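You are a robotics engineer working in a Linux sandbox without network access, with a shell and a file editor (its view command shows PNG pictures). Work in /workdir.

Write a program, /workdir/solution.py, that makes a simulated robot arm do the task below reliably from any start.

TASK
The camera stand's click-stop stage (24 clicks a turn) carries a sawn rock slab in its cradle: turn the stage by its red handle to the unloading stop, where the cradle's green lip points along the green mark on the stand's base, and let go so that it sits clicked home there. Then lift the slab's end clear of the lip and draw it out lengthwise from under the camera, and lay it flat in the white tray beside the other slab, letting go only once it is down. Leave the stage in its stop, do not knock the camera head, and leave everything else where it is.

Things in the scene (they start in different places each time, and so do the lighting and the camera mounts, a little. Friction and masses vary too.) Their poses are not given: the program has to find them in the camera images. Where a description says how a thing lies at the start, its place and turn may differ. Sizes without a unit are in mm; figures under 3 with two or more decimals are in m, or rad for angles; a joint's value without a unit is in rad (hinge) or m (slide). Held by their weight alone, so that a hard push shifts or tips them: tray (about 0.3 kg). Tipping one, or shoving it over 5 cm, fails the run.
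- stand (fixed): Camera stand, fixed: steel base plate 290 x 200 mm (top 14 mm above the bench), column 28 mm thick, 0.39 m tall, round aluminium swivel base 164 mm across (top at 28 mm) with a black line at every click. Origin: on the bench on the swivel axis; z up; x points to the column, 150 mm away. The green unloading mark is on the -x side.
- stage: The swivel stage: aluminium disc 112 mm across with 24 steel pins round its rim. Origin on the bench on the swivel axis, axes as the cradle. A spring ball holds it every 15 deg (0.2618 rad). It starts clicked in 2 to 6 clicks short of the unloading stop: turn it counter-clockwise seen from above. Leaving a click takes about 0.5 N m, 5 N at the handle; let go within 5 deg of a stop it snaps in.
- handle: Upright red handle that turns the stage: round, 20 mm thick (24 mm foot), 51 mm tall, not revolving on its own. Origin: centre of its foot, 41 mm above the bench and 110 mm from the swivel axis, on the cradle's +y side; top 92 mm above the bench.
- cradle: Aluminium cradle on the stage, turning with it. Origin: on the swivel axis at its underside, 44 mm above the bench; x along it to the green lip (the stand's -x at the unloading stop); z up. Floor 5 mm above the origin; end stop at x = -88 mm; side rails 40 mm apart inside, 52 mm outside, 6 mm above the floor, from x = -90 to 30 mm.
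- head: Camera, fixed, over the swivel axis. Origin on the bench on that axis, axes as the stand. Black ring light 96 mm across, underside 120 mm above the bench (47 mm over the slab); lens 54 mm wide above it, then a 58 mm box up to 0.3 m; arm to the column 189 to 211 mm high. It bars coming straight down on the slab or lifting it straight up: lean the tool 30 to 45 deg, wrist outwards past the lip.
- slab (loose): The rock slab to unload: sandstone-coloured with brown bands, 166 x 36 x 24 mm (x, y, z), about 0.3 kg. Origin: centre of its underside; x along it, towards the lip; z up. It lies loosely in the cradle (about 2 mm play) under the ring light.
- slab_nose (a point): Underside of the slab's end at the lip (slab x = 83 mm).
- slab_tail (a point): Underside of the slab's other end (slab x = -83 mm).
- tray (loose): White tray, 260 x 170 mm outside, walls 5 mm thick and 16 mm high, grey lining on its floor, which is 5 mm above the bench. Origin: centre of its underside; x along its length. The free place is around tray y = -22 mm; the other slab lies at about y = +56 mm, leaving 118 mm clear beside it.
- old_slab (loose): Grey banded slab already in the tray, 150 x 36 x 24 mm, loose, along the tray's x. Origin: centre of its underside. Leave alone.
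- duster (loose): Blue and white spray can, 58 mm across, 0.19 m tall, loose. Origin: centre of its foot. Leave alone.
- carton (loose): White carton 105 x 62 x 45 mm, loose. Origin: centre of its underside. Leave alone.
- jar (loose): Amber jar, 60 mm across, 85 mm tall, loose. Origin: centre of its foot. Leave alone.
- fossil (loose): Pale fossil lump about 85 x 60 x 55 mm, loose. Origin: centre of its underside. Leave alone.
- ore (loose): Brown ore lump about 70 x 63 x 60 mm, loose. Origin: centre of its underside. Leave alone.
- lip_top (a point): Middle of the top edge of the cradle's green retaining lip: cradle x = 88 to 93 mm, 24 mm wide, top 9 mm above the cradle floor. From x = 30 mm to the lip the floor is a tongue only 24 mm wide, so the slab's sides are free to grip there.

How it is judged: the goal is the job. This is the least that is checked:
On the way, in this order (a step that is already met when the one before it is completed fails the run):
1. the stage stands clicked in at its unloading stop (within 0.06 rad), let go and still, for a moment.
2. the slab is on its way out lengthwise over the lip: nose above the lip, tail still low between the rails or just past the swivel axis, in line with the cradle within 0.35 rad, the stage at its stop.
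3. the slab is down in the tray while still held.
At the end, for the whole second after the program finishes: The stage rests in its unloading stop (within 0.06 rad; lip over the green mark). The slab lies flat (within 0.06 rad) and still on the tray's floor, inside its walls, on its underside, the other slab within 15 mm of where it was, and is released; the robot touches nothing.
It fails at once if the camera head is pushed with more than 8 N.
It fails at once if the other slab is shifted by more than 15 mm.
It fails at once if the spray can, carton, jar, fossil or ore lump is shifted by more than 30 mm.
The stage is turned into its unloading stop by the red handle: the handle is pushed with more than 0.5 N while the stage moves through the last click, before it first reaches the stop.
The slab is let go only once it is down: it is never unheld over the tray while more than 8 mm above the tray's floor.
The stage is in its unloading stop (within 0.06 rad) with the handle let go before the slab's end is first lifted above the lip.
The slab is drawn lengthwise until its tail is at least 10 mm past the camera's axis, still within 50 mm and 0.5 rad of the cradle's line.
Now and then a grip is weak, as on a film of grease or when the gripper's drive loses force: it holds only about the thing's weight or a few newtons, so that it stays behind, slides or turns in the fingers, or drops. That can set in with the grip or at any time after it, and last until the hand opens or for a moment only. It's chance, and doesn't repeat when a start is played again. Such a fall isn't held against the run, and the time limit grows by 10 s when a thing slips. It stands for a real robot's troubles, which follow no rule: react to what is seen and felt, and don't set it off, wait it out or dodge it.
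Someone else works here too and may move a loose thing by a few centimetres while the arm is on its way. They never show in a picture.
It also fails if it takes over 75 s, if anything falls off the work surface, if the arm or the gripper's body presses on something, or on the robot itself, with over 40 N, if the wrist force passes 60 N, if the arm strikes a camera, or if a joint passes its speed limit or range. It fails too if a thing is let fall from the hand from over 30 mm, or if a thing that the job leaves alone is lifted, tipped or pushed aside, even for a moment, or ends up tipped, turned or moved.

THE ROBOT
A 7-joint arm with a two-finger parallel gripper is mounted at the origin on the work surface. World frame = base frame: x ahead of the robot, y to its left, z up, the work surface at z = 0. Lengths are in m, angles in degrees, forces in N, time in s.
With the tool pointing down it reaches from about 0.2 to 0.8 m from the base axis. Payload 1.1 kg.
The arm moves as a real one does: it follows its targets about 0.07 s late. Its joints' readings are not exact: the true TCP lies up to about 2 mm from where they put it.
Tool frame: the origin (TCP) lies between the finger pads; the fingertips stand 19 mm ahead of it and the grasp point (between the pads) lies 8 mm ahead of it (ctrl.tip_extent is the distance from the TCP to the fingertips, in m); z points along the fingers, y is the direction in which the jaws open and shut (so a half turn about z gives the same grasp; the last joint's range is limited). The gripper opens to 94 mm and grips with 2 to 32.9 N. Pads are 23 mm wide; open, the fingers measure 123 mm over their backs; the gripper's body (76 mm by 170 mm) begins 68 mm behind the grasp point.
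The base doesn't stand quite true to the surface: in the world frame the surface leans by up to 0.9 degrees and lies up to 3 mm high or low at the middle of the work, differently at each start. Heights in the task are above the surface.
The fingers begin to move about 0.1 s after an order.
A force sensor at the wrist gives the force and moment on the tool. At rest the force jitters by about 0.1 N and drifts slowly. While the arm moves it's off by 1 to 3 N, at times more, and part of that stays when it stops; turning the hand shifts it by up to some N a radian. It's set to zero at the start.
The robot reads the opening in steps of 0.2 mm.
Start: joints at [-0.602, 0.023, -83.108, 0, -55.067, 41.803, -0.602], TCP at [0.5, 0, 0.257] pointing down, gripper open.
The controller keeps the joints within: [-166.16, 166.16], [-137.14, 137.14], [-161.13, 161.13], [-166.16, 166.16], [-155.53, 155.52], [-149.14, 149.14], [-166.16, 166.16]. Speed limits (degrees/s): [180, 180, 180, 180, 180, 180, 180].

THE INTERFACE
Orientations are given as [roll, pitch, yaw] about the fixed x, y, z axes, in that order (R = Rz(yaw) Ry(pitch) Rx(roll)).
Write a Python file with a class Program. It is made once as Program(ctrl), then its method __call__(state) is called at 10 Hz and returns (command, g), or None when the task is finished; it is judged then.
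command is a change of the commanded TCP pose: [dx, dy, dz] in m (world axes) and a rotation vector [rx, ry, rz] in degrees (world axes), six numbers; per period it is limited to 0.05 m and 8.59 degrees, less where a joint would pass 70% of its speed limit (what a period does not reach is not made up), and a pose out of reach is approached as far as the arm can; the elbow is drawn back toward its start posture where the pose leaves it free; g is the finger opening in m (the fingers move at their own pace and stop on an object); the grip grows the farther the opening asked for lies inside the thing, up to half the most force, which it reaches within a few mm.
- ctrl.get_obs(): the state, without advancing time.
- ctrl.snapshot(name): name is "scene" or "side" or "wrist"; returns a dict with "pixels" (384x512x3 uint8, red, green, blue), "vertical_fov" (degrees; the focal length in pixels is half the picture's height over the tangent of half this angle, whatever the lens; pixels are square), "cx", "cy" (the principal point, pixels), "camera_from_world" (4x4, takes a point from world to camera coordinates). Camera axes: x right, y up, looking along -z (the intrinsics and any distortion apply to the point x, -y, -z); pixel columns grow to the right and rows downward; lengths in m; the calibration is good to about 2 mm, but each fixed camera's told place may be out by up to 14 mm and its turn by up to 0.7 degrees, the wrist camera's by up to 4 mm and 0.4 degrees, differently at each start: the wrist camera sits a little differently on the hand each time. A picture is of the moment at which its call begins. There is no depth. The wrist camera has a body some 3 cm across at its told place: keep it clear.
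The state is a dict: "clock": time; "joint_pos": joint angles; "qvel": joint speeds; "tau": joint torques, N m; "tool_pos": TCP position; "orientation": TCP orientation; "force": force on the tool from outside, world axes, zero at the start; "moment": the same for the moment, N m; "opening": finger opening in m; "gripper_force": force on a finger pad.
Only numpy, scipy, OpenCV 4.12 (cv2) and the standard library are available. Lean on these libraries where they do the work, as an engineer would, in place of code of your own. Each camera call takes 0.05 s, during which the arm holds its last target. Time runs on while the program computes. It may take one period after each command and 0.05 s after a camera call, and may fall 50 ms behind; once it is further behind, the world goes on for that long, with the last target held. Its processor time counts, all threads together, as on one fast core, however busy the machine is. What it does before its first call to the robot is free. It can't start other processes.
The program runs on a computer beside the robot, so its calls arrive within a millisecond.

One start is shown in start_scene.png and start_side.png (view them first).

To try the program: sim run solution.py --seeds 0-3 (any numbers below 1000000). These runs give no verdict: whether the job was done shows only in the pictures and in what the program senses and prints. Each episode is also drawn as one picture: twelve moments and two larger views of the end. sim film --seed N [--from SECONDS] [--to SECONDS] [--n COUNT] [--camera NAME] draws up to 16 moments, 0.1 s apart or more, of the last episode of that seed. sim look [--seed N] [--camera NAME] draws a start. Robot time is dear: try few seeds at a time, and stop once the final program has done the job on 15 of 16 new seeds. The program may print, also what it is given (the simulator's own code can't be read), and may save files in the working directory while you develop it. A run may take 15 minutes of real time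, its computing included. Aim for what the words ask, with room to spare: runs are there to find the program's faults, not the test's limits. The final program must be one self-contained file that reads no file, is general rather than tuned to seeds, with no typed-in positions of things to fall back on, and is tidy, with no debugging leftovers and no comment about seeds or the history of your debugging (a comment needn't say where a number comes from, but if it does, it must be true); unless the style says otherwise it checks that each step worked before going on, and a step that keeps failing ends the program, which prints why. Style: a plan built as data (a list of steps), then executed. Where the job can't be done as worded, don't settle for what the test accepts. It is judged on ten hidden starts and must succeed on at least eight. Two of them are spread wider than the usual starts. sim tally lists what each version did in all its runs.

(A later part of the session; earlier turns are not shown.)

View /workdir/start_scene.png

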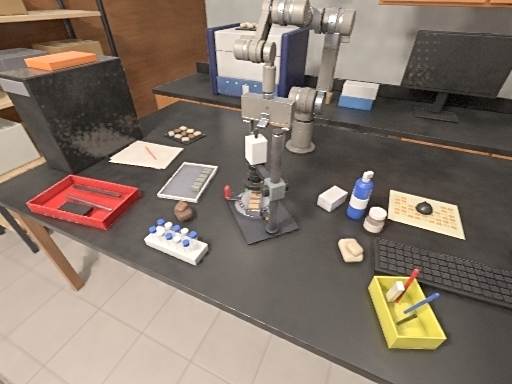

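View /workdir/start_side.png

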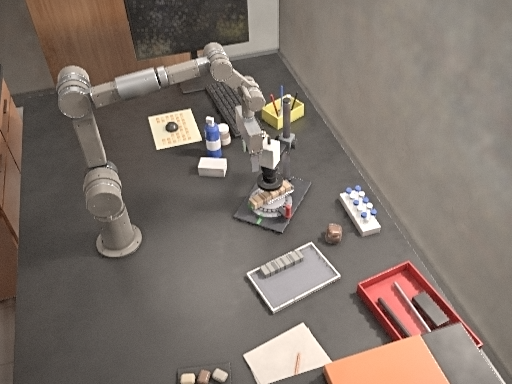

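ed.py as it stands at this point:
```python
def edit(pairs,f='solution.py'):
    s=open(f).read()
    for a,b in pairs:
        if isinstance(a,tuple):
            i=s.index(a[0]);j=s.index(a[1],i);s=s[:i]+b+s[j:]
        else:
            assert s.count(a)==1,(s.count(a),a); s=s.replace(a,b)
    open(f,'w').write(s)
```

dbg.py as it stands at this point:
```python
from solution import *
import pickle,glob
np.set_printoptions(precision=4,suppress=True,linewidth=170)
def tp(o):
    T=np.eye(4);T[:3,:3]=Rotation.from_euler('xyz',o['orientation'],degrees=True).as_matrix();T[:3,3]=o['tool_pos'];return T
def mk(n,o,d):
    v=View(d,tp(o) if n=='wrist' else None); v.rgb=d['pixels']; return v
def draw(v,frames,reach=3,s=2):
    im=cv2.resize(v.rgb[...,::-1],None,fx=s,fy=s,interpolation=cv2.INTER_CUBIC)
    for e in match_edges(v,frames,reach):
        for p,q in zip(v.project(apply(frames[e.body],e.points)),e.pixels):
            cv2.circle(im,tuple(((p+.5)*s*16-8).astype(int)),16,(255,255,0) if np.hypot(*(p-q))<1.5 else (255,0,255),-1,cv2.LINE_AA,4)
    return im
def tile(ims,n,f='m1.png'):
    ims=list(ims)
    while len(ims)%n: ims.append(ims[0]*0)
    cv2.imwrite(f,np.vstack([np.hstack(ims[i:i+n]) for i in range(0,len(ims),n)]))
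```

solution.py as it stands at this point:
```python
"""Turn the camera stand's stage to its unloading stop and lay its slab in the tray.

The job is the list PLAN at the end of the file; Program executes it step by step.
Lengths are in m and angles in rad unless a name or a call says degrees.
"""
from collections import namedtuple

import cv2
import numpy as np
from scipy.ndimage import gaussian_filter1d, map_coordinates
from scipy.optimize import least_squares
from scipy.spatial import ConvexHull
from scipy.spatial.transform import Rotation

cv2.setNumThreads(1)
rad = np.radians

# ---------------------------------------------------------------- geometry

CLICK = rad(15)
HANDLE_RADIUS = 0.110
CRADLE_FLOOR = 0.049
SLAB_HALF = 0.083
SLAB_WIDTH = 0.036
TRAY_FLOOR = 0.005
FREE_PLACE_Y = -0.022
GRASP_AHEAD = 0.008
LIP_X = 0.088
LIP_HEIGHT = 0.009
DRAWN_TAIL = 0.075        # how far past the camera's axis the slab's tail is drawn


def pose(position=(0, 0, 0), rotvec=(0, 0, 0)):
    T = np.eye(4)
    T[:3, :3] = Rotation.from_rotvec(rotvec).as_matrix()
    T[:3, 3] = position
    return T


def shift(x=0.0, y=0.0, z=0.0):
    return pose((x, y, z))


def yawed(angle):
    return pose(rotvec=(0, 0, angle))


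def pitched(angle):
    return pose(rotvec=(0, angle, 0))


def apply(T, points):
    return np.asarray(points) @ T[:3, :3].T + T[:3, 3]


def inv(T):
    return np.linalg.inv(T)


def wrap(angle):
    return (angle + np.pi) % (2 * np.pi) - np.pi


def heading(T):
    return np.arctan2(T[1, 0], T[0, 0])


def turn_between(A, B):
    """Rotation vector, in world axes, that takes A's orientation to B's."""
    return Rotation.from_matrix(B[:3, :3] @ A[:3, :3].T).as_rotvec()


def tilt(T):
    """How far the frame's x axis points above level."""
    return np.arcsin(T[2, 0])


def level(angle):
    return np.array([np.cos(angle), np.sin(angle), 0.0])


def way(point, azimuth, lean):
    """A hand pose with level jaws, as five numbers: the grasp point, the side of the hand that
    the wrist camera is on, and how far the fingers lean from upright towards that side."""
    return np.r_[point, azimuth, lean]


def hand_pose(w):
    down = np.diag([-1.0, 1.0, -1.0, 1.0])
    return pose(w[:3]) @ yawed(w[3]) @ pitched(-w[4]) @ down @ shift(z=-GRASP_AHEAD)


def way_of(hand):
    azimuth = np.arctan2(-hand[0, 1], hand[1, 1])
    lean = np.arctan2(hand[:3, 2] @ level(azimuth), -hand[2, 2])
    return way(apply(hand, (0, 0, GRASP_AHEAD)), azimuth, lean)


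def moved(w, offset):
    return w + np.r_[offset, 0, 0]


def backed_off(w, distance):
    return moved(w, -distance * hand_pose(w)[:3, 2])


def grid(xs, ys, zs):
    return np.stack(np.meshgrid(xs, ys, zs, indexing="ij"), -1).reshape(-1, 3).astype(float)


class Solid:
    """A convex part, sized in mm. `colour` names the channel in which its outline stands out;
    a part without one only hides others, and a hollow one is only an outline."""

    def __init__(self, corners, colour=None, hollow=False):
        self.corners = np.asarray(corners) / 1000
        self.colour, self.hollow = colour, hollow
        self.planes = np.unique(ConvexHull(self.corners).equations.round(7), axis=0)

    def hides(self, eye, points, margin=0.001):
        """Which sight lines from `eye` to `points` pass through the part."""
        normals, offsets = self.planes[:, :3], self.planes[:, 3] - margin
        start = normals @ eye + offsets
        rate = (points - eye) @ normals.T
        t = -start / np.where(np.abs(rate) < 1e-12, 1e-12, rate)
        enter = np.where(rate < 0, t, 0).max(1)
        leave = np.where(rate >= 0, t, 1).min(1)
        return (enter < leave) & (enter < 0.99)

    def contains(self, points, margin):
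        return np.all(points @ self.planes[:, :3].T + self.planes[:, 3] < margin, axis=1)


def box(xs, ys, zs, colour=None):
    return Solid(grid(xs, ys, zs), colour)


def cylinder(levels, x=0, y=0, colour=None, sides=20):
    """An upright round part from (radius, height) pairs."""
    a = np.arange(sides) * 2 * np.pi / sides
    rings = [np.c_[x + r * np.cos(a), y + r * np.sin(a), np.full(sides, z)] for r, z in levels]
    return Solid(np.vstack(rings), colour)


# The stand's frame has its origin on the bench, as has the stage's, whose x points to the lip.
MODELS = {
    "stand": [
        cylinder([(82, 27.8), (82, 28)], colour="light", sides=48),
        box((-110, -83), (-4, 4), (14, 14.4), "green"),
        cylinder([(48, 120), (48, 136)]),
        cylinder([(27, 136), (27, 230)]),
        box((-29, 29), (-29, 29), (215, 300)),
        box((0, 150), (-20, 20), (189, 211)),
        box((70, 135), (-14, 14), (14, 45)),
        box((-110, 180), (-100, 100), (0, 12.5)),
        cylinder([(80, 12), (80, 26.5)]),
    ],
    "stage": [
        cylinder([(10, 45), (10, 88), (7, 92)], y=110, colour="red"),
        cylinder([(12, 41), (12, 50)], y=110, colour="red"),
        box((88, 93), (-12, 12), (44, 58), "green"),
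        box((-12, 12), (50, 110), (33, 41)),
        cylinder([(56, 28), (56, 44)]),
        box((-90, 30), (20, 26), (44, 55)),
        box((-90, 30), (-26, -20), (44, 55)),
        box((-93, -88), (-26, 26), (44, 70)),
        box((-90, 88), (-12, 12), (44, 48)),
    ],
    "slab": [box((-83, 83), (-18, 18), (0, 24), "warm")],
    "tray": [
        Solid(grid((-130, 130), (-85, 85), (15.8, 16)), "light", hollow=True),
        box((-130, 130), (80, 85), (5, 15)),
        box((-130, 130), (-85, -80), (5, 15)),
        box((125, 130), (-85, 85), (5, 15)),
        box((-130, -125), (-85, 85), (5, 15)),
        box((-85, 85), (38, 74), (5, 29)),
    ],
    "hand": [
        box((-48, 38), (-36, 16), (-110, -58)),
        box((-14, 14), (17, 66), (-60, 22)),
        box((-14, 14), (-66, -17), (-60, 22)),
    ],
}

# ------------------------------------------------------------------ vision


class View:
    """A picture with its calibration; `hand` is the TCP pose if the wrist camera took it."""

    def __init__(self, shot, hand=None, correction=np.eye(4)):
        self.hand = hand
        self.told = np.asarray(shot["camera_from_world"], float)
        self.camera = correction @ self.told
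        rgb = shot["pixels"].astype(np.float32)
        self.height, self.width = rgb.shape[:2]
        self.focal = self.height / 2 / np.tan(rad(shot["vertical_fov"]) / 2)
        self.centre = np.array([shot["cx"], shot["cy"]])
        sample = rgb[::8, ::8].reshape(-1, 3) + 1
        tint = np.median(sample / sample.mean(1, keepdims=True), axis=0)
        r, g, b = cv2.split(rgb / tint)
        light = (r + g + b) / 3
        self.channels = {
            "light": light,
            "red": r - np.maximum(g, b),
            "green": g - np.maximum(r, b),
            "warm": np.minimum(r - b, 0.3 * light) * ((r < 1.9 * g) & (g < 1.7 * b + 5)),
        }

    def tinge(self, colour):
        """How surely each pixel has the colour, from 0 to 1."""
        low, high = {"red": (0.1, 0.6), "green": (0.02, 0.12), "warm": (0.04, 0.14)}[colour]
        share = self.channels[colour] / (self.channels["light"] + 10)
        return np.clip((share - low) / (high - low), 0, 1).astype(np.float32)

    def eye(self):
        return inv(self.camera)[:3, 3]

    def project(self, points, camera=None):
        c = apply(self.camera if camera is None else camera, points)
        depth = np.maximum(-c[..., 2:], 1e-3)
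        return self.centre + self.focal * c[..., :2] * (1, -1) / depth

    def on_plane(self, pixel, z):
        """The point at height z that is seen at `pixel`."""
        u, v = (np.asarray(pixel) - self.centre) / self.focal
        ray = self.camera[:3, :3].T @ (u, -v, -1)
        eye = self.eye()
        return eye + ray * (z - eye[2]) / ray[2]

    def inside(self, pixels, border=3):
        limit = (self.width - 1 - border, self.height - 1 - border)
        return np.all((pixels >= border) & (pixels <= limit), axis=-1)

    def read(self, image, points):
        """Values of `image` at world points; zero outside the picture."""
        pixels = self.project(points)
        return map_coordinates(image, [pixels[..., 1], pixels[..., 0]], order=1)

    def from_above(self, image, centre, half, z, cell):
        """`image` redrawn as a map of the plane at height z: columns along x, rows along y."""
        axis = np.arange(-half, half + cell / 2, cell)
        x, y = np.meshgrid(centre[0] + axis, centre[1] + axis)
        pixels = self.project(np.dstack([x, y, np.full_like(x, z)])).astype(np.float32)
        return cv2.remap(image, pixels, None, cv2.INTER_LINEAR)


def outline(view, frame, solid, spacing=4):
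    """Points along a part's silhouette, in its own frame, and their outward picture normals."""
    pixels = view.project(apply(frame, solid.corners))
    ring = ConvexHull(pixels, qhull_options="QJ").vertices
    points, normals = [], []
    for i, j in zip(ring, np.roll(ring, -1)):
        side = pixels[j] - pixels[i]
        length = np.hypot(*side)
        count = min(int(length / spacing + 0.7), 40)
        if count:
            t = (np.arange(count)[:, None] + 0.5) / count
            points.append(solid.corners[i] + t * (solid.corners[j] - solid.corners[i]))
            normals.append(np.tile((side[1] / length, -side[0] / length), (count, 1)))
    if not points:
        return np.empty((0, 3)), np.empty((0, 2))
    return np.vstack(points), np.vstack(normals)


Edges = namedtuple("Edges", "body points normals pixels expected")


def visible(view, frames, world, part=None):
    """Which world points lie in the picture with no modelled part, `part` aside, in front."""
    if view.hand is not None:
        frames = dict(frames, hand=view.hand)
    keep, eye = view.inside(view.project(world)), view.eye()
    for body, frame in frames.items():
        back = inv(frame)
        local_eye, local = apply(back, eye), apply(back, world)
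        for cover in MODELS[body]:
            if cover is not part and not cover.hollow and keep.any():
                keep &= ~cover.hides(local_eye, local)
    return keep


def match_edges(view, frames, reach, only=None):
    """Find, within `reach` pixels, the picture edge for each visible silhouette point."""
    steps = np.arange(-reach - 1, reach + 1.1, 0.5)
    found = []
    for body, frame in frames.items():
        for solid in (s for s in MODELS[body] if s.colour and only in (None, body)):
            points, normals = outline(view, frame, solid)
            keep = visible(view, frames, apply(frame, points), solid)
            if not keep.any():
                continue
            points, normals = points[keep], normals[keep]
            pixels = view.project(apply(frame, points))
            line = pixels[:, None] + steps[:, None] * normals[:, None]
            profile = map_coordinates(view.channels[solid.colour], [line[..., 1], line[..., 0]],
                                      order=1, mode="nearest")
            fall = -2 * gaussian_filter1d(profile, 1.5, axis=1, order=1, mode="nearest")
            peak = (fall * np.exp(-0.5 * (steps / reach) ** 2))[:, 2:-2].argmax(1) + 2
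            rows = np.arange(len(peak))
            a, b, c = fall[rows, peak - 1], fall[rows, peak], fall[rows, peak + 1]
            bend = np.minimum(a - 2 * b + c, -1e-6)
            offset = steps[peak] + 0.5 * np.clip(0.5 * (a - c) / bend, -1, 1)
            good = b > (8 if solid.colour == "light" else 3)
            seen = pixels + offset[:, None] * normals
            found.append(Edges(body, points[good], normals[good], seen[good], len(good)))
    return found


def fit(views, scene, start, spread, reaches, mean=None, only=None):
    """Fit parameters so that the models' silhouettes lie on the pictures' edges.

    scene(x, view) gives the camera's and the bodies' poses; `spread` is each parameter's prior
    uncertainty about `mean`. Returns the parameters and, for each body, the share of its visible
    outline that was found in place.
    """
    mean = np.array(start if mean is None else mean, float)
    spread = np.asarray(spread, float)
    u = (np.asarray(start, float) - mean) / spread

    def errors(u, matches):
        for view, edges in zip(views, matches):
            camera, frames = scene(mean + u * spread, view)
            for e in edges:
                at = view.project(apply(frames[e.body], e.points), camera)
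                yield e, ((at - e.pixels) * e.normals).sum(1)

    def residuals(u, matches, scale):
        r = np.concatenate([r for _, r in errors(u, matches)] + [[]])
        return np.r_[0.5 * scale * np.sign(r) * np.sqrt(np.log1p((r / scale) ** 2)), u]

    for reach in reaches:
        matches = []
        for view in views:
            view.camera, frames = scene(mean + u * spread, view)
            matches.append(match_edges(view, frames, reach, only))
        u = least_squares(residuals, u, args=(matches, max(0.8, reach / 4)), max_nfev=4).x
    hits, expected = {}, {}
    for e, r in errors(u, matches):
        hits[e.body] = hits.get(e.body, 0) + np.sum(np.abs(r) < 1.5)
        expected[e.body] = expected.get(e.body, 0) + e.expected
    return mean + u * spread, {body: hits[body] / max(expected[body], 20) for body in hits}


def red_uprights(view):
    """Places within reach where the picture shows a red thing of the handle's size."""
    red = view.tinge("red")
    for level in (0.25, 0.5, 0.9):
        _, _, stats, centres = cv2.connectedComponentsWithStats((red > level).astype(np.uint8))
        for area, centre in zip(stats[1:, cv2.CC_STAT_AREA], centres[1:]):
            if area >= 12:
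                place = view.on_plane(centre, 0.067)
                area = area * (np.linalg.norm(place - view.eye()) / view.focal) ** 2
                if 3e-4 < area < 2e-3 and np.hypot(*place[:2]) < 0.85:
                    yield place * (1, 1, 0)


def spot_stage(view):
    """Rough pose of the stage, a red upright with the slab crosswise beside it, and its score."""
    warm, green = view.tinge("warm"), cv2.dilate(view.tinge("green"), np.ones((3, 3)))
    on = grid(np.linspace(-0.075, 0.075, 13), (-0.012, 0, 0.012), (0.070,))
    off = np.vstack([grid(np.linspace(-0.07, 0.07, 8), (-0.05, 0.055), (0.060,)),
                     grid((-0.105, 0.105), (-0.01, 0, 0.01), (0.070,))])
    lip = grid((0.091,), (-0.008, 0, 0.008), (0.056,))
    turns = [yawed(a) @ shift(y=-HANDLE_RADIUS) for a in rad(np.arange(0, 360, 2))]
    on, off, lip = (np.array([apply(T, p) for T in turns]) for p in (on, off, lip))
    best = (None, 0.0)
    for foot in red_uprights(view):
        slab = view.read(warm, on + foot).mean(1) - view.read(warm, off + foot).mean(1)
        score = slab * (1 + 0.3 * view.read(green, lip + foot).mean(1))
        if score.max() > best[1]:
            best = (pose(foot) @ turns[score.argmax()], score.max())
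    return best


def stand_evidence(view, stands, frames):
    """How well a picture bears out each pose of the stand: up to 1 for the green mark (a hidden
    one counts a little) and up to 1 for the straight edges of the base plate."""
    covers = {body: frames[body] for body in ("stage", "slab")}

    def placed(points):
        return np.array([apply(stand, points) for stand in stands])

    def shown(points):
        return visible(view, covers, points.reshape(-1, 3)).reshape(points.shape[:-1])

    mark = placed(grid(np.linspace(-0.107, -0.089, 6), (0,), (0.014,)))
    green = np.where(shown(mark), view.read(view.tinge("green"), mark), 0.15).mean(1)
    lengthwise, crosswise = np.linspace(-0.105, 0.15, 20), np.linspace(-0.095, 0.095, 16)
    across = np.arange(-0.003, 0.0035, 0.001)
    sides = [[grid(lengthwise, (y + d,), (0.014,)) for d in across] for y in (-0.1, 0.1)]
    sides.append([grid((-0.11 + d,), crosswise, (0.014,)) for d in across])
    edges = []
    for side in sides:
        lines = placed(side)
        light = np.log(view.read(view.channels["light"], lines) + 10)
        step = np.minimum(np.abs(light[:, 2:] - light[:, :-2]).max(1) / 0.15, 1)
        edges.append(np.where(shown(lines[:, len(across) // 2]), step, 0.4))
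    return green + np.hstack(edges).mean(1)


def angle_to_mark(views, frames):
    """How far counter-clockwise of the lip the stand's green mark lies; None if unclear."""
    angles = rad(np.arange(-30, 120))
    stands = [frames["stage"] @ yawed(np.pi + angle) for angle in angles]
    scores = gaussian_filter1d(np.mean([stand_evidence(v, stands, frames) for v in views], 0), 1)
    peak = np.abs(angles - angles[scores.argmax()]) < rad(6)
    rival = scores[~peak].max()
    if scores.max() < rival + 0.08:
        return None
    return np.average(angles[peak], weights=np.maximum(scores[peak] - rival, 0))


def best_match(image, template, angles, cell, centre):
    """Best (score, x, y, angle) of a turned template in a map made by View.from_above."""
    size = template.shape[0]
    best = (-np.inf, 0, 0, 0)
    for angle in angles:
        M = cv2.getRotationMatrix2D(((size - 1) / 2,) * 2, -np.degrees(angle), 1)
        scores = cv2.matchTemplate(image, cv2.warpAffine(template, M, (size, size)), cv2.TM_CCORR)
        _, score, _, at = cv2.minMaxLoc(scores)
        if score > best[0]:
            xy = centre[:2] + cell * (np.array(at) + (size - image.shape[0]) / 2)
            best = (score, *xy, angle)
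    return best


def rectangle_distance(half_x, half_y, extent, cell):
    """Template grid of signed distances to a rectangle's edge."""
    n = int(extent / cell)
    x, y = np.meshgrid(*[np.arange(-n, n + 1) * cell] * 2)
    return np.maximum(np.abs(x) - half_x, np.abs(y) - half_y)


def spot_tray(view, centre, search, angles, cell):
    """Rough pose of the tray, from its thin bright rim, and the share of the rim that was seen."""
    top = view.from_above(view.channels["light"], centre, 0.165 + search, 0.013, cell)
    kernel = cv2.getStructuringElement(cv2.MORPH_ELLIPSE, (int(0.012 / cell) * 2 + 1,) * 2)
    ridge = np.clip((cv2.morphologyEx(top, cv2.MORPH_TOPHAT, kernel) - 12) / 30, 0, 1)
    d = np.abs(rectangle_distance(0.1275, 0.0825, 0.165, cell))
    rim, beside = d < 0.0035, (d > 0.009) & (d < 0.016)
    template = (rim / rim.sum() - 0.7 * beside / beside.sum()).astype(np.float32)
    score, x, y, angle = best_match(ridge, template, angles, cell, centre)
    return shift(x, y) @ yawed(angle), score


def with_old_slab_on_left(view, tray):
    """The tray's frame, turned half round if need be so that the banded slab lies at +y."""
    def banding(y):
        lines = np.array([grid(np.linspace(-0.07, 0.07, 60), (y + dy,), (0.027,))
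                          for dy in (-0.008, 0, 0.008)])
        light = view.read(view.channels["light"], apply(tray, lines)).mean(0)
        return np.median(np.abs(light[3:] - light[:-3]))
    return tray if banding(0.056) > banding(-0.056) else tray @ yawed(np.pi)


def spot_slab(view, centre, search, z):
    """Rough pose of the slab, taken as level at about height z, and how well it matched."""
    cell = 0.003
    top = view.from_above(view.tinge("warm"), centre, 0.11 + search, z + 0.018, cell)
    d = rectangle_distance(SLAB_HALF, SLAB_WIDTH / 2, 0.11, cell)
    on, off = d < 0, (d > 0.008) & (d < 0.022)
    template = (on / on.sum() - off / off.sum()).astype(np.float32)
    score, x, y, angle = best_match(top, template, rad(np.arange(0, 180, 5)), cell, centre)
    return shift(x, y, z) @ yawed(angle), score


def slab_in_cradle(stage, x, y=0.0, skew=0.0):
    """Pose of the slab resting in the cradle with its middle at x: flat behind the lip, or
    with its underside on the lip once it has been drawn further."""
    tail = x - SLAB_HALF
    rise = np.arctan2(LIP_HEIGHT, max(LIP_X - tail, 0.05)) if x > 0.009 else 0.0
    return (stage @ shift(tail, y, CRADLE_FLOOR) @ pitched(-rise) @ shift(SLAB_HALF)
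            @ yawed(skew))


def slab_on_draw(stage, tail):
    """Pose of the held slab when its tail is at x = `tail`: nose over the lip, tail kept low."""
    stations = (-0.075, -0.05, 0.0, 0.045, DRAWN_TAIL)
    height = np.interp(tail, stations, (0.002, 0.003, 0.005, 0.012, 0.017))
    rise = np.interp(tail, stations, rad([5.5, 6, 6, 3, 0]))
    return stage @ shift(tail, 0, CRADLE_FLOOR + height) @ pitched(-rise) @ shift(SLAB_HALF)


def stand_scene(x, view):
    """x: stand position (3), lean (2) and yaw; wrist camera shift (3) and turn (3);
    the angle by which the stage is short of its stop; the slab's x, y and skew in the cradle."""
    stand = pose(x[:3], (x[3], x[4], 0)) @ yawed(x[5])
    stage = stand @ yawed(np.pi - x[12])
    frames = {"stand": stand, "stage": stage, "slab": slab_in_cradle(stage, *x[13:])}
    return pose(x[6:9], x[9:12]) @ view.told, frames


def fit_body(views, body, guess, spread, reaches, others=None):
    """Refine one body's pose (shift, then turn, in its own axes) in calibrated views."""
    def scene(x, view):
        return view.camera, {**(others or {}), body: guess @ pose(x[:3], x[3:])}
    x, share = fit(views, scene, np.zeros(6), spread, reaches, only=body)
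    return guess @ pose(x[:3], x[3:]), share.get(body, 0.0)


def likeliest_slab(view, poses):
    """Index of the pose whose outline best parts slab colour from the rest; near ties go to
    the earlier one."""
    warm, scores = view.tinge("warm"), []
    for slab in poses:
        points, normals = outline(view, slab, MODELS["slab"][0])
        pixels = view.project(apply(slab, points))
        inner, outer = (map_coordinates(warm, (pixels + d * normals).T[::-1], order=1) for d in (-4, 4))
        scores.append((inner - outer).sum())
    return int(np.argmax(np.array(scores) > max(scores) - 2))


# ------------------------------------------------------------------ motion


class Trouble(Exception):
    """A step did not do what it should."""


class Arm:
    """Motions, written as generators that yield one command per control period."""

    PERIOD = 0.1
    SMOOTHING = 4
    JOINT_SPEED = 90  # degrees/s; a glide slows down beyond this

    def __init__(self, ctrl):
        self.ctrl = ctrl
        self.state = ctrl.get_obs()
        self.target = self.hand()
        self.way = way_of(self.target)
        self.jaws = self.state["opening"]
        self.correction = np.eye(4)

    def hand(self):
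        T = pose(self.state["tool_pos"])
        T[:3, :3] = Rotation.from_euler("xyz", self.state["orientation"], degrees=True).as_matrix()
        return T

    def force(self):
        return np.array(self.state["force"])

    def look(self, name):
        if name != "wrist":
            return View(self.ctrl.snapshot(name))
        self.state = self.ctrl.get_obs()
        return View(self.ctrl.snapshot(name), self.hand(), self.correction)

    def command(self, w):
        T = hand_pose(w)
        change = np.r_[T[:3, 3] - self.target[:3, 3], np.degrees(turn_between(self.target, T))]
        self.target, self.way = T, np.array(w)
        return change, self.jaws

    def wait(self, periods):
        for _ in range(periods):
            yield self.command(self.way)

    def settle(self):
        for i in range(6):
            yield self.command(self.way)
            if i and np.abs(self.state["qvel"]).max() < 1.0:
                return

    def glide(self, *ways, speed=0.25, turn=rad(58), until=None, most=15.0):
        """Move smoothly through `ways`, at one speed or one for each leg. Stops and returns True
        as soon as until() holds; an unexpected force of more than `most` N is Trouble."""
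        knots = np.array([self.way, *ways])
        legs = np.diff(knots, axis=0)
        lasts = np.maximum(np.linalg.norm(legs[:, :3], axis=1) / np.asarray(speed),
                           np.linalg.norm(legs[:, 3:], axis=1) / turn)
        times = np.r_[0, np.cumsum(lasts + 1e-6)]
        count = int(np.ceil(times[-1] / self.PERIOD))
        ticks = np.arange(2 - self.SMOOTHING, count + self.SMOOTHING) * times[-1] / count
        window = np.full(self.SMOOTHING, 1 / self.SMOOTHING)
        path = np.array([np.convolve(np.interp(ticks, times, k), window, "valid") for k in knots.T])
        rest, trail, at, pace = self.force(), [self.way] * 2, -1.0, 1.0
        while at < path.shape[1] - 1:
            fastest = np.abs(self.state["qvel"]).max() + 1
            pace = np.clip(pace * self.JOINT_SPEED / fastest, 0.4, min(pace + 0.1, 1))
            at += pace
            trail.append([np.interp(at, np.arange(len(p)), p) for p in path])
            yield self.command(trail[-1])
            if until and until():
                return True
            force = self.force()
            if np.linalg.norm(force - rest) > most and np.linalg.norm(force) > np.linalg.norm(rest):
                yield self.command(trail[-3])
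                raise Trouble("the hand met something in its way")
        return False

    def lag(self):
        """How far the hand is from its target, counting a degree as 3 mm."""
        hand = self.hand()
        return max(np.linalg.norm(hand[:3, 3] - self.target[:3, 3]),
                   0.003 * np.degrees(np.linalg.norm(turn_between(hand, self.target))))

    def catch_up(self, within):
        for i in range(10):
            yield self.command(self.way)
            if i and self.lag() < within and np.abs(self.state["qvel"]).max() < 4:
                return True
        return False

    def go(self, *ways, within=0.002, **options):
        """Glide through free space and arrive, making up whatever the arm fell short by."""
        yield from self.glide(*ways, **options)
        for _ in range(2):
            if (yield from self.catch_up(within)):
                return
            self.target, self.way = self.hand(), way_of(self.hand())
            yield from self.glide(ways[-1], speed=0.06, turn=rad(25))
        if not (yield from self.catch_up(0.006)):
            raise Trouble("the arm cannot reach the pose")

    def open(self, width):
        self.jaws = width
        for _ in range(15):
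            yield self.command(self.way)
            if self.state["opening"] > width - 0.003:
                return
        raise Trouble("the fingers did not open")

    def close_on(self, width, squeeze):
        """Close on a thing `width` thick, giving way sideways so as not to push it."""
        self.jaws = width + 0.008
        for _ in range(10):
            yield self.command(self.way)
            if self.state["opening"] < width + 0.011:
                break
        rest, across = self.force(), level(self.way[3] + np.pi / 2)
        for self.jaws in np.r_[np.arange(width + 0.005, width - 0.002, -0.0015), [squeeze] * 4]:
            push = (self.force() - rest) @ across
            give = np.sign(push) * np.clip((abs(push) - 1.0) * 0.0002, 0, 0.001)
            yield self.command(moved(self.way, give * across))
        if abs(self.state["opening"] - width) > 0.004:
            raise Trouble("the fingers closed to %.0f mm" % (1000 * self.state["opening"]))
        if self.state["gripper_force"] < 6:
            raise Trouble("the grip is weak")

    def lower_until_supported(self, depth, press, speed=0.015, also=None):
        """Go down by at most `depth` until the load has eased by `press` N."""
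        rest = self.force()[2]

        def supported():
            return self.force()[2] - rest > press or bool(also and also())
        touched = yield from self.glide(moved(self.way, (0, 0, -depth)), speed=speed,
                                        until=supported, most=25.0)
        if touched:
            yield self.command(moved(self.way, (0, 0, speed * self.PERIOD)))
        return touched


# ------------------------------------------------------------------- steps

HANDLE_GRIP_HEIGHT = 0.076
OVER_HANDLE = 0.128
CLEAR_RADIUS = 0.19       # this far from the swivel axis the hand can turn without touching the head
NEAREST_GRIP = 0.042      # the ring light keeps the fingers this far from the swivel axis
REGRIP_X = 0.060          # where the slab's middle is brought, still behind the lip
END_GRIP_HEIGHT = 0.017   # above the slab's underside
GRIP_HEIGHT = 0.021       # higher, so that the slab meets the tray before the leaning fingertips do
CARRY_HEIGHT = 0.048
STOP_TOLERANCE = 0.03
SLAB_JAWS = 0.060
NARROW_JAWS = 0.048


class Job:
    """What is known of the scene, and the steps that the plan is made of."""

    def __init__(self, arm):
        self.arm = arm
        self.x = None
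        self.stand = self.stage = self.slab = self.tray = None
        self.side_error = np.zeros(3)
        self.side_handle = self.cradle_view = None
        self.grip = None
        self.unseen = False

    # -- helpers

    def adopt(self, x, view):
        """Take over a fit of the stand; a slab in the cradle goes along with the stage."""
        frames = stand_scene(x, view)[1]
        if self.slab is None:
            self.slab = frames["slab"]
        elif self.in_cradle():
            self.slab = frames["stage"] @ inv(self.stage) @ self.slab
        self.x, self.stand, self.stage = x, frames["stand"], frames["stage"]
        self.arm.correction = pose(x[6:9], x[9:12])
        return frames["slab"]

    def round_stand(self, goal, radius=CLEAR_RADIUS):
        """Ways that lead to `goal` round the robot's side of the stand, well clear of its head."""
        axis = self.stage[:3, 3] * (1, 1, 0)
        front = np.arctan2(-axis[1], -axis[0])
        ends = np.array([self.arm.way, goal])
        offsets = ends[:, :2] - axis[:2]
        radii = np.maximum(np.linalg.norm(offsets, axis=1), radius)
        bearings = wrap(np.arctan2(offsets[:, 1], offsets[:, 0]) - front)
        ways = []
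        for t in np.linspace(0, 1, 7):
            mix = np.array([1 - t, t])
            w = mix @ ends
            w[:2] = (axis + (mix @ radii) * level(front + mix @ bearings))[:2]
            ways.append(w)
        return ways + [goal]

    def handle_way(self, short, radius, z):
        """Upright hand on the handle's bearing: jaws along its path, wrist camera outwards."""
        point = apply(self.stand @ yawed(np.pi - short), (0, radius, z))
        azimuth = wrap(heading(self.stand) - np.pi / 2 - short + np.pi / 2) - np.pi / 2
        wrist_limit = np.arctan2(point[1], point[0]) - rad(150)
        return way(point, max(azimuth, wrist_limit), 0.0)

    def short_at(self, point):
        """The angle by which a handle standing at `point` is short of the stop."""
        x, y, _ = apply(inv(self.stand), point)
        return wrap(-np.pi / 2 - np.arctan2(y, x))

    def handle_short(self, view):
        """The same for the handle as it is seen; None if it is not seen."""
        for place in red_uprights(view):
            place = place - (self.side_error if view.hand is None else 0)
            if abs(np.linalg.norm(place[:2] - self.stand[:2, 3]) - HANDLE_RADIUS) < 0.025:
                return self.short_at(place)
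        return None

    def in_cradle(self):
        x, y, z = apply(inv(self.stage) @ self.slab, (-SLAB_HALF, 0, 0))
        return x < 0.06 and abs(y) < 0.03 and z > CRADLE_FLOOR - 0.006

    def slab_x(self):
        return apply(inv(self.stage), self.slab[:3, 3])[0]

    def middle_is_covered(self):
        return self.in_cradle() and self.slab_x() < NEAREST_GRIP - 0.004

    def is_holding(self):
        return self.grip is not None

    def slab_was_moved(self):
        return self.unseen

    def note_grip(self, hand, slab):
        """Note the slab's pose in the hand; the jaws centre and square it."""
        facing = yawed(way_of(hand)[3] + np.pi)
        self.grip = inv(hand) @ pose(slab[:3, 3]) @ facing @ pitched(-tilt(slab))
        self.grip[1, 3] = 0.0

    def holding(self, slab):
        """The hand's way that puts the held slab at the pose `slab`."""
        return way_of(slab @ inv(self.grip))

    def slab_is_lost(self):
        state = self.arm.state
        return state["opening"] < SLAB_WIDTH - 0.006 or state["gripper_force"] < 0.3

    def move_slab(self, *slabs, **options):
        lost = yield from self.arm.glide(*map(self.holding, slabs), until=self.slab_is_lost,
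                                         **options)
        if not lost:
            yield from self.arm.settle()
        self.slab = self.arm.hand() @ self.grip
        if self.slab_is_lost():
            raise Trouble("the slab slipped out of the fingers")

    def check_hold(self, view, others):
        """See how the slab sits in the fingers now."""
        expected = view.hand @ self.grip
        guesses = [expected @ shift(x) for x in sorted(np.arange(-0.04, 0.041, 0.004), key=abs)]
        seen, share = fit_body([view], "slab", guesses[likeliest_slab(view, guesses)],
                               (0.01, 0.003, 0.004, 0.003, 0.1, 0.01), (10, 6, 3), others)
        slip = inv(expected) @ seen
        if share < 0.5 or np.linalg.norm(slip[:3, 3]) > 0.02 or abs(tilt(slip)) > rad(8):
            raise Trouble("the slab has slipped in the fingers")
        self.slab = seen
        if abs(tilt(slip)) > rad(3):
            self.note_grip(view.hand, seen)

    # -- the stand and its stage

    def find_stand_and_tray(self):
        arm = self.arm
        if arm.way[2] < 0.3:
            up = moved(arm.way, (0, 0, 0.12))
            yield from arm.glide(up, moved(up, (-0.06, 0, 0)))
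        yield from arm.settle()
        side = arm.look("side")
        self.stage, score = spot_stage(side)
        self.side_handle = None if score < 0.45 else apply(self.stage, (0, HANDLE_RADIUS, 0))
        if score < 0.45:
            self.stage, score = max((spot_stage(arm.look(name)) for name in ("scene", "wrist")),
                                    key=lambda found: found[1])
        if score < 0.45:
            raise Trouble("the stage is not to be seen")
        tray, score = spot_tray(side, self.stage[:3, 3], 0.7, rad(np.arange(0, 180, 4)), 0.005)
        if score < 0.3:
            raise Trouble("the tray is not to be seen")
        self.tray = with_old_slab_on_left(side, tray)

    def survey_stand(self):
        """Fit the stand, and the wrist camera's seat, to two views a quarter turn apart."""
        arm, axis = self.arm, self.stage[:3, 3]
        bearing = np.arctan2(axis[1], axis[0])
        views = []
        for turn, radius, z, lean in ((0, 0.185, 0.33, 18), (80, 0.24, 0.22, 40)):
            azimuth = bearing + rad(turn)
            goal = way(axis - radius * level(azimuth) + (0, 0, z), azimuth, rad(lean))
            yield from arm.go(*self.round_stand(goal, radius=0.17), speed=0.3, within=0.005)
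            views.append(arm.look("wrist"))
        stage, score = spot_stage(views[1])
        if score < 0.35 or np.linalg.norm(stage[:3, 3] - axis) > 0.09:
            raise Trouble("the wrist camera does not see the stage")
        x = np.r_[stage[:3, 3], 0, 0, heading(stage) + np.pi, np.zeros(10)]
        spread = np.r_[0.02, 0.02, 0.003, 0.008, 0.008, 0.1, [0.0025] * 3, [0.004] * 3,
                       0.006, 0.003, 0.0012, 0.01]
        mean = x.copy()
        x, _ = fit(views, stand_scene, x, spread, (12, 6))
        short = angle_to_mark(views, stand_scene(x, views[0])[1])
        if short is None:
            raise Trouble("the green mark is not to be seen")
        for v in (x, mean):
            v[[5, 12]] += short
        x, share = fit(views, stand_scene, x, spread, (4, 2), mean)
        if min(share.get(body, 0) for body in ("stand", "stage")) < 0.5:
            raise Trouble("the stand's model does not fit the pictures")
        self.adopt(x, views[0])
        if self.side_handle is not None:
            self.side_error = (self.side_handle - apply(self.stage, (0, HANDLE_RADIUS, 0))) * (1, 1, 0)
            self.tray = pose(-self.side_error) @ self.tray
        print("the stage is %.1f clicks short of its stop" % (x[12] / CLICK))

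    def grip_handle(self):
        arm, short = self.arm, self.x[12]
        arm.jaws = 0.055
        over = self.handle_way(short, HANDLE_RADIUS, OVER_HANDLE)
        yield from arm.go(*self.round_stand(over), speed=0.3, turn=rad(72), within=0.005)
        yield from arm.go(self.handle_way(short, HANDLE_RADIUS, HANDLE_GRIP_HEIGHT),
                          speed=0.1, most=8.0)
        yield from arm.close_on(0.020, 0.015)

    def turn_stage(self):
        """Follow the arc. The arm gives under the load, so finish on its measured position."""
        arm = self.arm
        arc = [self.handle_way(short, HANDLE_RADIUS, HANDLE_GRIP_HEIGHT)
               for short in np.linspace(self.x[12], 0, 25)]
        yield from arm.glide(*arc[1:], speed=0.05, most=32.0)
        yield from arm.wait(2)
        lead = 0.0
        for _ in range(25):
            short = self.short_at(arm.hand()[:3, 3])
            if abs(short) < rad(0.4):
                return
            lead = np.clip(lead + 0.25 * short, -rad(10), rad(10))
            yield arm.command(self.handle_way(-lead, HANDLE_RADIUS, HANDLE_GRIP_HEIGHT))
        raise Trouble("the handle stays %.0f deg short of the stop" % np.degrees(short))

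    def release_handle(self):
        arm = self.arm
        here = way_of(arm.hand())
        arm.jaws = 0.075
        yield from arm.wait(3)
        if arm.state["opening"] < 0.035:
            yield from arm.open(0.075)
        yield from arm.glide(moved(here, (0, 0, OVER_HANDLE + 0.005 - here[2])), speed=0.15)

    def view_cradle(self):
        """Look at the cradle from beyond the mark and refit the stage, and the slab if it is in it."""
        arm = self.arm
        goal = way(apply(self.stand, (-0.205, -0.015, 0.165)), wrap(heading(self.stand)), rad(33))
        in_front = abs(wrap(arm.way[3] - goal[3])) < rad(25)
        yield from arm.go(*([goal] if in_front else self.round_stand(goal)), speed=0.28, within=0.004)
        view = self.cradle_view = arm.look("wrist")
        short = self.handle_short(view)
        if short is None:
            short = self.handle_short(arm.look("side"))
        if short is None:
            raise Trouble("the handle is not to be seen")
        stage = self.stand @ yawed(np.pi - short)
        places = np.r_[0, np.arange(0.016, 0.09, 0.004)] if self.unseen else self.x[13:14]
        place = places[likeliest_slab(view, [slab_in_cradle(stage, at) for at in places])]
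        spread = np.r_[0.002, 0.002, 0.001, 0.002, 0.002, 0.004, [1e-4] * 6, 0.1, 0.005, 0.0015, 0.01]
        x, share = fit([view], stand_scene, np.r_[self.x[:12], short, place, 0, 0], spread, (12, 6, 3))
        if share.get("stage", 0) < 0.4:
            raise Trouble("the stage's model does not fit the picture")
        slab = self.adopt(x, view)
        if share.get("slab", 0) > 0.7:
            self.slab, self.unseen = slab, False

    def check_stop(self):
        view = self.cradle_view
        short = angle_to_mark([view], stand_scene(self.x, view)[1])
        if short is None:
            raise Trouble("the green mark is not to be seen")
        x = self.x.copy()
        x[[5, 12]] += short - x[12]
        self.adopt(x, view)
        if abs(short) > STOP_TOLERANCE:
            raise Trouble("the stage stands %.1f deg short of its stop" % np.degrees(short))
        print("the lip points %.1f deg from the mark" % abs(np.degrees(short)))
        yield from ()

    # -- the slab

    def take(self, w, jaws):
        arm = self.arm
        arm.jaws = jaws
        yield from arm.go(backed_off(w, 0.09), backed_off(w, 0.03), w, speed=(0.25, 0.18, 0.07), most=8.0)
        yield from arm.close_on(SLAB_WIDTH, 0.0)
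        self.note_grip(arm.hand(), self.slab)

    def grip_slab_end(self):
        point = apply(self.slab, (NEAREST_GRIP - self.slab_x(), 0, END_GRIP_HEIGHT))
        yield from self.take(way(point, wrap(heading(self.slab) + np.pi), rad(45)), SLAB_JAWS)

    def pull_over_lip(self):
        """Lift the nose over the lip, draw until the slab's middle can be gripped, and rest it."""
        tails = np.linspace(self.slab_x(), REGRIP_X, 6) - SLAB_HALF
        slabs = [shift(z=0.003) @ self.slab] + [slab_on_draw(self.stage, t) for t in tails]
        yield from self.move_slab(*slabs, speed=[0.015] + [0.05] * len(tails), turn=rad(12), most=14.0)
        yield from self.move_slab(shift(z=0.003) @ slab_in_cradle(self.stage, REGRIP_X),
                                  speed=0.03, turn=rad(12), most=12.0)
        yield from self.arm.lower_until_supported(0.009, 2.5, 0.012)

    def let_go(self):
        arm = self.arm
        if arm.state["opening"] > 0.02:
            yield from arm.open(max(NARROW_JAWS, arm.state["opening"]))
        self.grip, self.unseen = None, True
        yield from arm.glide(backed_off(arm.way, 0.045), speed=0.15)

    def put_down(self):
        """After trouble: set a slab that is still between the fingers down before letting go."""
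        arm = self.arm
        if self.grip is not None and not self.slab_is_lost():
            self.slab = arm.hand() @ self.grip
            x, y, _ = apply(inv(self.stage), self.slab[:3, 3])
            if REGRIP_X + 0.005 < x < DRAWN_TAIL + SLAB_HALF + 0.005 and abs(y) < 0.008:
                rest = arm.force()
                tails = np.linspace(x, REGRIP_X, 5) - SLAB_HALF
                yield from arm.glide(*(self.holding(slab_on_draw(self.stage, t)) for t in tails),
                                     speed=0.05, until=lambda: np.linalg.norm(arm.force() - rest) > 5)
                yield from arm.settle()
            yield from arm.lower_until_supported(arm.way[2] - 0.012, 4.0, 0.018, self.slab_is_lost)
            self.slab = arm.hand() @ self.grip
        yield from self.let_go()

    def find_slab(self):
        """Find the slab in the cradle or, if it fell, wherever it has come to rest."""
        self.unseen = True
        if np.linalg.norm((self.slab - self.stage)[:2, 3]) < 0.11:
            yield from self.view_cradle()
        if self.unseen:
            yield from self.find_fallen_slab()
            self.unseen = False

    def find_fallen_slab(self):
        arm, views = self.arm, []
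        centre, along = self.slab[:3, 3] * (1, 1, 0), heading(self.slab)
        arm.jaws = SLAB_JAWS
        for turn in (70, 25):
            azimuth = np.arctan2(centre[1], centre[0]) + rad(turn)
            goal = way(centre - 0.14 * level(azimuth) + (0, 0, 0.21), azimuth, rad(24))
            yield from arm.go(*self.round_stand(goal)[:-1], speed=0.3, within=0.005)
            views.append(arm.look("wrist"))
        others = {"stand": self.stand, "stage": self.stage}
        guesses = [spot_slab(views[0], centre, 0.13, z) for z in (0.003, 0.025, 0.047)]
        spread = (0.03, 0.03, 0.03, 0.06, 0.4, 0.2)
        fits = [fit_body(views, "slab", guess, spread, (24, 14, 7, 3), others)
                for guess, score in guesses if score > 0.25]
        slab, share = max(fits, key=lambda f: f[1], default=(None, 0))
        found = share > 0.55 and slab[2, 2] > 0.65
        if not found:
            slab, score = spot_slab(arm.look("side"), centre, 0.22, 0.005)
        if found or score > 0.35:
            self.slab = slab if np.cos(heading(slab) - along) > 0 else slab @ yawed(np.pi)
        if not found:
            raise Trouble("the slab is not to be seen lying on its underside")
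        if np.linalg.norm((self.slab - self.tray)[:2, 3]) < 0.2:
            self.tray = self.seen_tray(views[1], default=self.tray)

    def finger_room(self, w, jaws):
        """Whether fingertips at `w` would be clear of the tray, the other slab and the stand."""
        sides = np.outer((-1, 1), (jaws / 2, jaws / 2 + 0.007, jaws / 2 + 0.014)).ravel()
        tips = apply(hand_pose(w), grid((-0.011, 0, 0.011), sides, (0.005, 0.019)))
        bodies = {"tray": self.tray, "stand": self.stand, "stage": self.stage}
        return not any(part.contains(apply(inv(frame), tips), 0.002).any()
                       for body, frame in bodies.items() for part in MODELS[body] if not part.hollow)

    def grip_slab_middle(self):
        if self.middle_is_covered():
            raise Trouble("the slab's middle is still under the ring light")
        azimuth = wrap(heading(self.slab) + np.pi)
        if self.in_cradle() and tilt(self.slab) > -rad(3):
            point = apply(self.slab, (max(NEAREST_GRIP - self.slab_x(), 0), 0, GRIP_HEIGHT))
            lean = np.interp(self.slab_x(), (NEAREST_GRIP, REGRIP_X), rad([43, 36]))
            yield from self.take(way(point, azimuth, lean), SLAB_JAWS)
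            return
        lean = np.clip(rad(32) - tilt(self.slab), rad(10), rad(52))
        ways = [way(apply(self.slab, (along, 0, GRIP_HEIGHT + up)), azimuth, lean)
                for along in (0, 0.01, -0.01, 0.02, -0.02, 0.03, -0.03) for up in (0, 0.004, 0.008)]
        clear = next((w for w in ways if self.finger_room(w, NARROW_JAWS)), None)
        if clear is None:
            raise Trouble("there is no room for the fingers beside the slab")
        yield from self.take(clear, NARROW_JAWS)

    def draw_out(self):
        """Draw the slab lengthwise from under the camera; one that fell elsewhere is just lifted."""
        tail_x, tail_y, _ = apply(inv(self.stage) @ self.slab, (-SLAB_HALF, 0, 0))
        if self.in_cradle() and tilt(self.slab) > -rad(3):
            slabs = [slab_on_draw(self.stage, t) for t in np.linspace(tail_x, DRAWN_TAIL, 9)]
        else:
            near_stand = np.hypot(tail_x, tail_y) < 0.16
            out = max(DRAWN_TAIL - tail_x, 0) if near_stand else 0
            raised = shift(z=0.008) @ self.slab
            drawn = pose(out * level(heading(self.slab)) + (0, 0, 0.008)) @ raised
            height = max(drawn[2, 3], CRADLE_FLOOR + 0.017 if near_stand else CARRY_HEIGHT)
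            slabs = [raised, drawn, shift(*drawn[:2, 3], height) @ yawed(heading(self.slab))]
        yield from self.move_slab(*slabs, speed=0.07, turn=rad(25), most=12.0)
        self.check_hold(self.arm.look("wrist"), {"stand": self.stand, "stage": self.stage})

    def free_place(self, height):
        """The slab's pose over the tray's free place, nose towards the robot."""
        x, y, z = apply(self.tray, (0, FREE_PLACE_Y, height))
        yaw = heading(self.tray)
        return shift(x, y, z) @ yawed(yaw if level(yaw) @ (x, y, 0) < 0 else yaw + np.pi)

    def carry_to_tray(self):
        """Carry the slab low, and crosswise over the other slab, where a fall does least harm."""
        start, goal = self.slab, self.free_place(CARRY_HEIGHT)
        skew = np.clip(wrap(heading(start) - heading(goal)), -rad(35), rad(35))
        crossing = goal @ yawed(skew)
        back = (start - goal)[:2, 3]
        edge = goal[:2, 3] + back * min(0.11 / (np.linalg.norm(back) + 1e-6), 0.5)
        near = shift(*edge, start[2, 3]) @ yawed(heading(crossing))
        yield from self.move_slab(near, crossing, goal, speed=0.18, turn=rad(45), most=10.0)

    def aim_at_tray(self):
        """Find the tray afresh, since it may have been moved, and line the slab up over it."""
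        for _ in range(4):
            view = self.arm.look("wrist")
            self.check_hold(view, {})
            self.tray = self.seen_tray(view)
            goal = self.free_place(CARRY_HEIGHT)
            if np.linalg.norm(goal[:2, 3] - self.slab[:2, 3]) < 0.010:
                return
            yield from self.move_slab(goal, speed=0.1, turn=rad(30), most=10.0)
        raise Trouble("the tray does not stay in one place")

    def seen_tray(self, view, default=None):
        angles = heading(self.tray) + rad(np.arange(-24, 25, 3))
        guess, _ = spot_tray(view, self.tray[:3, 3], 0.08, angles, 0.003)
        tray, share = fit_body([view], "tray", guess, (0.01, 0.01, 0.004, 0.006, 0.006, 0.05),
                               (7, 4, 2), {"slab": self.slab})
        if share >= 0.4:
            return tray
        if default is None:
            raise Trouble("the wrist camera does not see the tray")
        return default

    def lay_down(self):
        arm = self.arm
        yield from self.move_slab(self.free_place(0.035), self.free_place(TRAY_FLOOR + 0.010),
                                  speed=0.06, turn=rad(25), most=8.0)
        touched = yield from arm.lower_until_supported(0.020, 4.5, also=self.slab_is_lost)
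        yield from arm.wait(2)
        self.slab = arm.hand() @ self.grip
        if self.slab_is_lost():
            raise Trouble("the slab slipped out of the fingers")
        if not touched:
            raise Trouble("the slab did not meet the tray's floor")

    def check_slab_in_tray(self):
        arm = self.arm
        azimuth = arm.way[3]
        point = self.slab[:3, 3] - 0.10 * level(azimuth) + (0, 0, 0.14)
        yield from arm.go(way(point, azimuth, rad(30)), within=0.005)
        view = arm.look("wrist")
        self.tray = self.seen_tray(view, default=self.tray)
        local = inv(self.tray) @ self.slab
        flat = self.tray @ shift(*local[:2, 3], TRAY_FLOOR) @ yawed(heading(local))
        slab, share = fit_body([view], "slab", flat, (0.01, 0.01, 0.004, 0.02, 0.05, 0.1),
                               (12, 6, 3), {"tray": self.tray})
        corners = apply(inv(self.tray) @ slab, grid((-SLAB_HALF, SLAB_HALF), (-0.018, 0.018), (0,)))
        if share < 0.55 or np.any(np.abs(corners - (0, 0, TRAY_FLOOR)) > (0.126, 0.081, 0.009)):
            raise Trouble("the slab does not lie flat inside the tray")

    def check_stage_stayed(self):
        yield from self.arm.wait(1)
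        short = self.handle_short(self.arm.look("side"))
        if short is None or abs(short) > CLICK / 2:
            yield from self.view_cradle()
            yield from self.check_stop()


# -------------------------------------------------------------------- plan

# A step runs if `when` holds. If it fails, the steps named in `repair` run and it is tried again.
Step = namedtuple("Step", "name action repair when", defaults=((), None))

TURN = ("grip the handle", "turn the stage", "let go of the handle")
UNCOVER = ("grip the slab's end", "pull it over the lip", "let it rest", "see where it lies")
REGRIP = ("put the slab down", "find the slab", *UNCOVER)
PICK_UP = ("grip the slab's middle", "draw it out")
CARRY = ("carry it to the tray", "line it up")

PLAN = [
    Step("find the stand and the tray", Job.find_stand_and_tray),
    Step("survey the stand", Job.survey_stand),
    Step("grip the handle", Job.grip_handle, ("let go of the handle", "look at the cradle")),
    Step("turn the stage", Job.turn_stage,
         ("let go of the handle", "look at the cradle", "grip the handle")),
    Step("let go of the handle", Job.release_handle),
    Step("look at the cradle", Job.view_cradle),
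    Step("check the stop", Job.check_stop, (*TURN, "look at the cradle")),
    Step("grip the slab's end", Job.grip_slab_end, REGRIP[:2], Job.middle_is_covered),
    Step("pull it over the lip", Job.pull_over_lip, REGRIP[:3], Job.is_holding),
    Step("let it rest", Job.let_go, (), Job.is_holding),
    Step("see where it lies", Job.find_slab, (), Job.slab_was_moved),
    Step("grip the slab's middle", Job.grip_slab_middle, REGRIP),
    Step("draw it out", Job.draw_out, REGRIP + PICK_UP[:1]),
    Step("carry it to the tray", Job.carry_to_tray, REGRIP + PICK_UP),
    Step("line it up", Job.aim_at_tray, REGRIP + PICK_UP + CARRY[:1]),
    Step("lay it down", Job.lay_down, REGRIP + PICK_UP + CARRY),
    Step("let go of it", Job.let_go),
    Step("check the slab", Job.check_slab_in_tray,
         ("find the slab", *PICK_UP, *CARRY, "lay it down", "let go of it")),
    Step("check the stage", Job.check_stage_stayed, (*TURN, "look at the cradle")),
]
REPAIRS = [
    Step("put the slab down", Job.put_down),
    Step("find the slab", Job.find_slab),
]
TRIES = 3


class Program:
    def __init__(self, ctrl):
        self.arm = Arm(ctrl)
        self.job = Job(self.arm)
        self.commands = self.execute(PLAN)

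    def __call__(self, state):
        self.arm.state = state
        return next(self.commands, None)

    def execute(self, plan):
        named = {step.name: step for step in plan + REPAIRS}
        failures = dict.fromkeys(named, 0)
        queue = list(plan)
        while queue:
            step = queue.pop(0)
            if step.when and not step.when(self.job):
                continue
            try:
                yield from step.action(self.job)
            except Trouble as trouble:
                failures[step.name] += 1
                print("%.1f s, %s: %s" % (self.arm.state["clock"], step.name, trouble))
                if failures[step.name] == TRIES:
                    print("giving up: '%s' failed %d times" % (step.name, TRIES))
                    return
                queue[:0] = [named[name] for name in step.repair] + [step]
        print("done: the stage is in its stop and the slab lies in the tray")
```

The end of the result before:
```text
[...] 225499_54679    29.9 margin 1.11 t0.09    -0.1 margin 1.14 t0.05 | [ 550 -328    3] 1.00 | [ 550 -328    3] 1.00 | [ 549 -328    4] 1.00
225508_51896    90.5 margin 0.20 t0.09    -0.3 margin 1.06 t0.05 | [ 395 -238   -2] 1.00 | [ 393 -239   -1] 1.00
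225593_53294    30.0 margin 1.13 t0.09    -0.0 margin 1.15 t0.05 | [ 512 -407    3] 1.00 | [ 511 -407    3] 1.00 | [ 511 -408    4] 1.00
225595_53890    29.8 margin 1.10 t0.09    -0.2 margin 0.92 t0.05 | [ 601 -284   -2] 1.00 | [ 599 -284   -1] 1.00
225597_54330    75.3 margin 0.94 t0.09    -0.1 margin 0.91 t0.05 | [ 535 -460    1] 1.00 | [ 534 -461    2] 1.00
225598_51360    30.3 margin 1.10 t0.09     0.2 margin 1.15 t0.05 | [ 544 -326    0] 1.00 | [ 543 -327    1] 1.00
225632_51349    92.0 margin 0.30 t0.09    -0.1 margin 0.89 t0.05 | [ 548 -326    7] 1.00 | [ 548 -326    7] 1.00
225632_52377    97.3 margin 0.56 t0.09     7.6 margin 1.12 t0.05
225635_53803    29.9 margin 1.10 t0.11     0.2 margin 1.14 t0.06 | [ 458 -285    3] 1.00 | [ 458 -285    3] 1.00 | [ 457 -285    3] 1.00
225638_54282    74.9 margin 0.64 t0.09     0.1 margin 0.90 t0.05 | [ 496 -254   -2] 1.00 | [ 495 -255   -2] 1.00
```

```bash
cd /workdir; python3 - <<'E'
from ed import edit
edit([
(('    def from_above','def outline'),'''    def from_above(self, image, points):
        """`image` redrawn on a level map of points made by map_points."""
        return cv2.remap(image, self.project(points).astype(np.float32), None, cv2.INTER_LINEAR)


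def map_points(centre, half, z, cell):
    """World points of a square map at height z: columns along x, rows along y."""
    axis = np.arange(-half, half + cell / 2, cell)
    x, y = np.meshgrid(centre[0] + axis, centre[1] + axis)
    return np.dstack([x, y, np.full_like(x, z)])


'''),
("def spot_tray(view, centre, search, angles, cell):","def spot_tray(view, centre, search, angles, cell, covers):"),
('''    top = view.from_above(view.channels["light"], centre, 0.165 + search, 0.013, cell)
''','''    points = map_points(centre, 0.165 + search, 0.013, cell)
    top = view.from_above(view.channels["light"], points)
'''),
("    d = np.abs(rectangle_distance(0.1275","    ridge *= visible(view, covers, points.reshape(-1, 3)).reshape(ridge.shape)\n    d = np.abs(rectangle_distance(0.1275"),
('view.tinge("warm"), centre, 0.11 + search, z + 0.018, cell)','view.tinge("warm"), map_points(centre, 0.11 + search, z + 0.018, cell))'),
("rad(np.arange(0, 180, 4)), 0.005)","rad(np.arange(0, 180, 4)), 0.005, {})"),
(('        angles = heading(self.tray) + rad','        if default is None'),'''        angles, covers = heading(self.tray) + rad(np.arange(-24, 25, 3)), {"slab": self.slab}
        for search in (0.08, 0.05, 0.02):
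            guess, _ = spot_tray(view, self.tray[:3, 3], search, angles, 0.003, covers)
            tray, share = fit_body([view], "tray", guess, (0.01, 0.01, 0.004, 0.006, 0.006, 0.05),
                                   (7, 4, 2), covers)
            if share > 0.65:
                return tray
'''),
('''        for v in (x, mean):
''','''        click = round(short / CLICK) * CLICK
        if abs(short - click) < rad(3.5):  # so near a click, the stage has snapped into it
            short = click
        for v in (x, mean):
'''),
])
E
cat > t6.py <<'E'
from dbg import *
import time
rng=np.random.default_rng(0);n=bad=0;seen=set()
for f in sorted(glob.glob('d/r_*')):
    if f[-9:] in seen: continue
    L=pickle.load(open(f,'rb'))
    for name,only,x,q,vs in L['fits']:
        if only=='tray' and name=='line it up':
            seen.add(f[-9:])
            i,cam,fr=vs[0];v=View(*L['shots'][i][:2]);v.camera=cam
            for k in range(8):
                j=Job(None);j.slab=fr['slab'];a=k*np.pi/4;j.tray=fr['tray']@shift(.05*np.cos(a),.05*np.sin(a))@yawed(rng.uniform(-.25,.25))
                t=time.time()
                try: e=np.linalg.norm((j.seen_tray(v)-fr['tray'])[:2,3])
                except Trouble: e=9
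                n+=1
                if e>.008: bad+=1;print(f,k,e)
            break
print(n,bad,time.time()-t)
E
python3 t6.py
```

```text
120 0 0.2392876148223877
```

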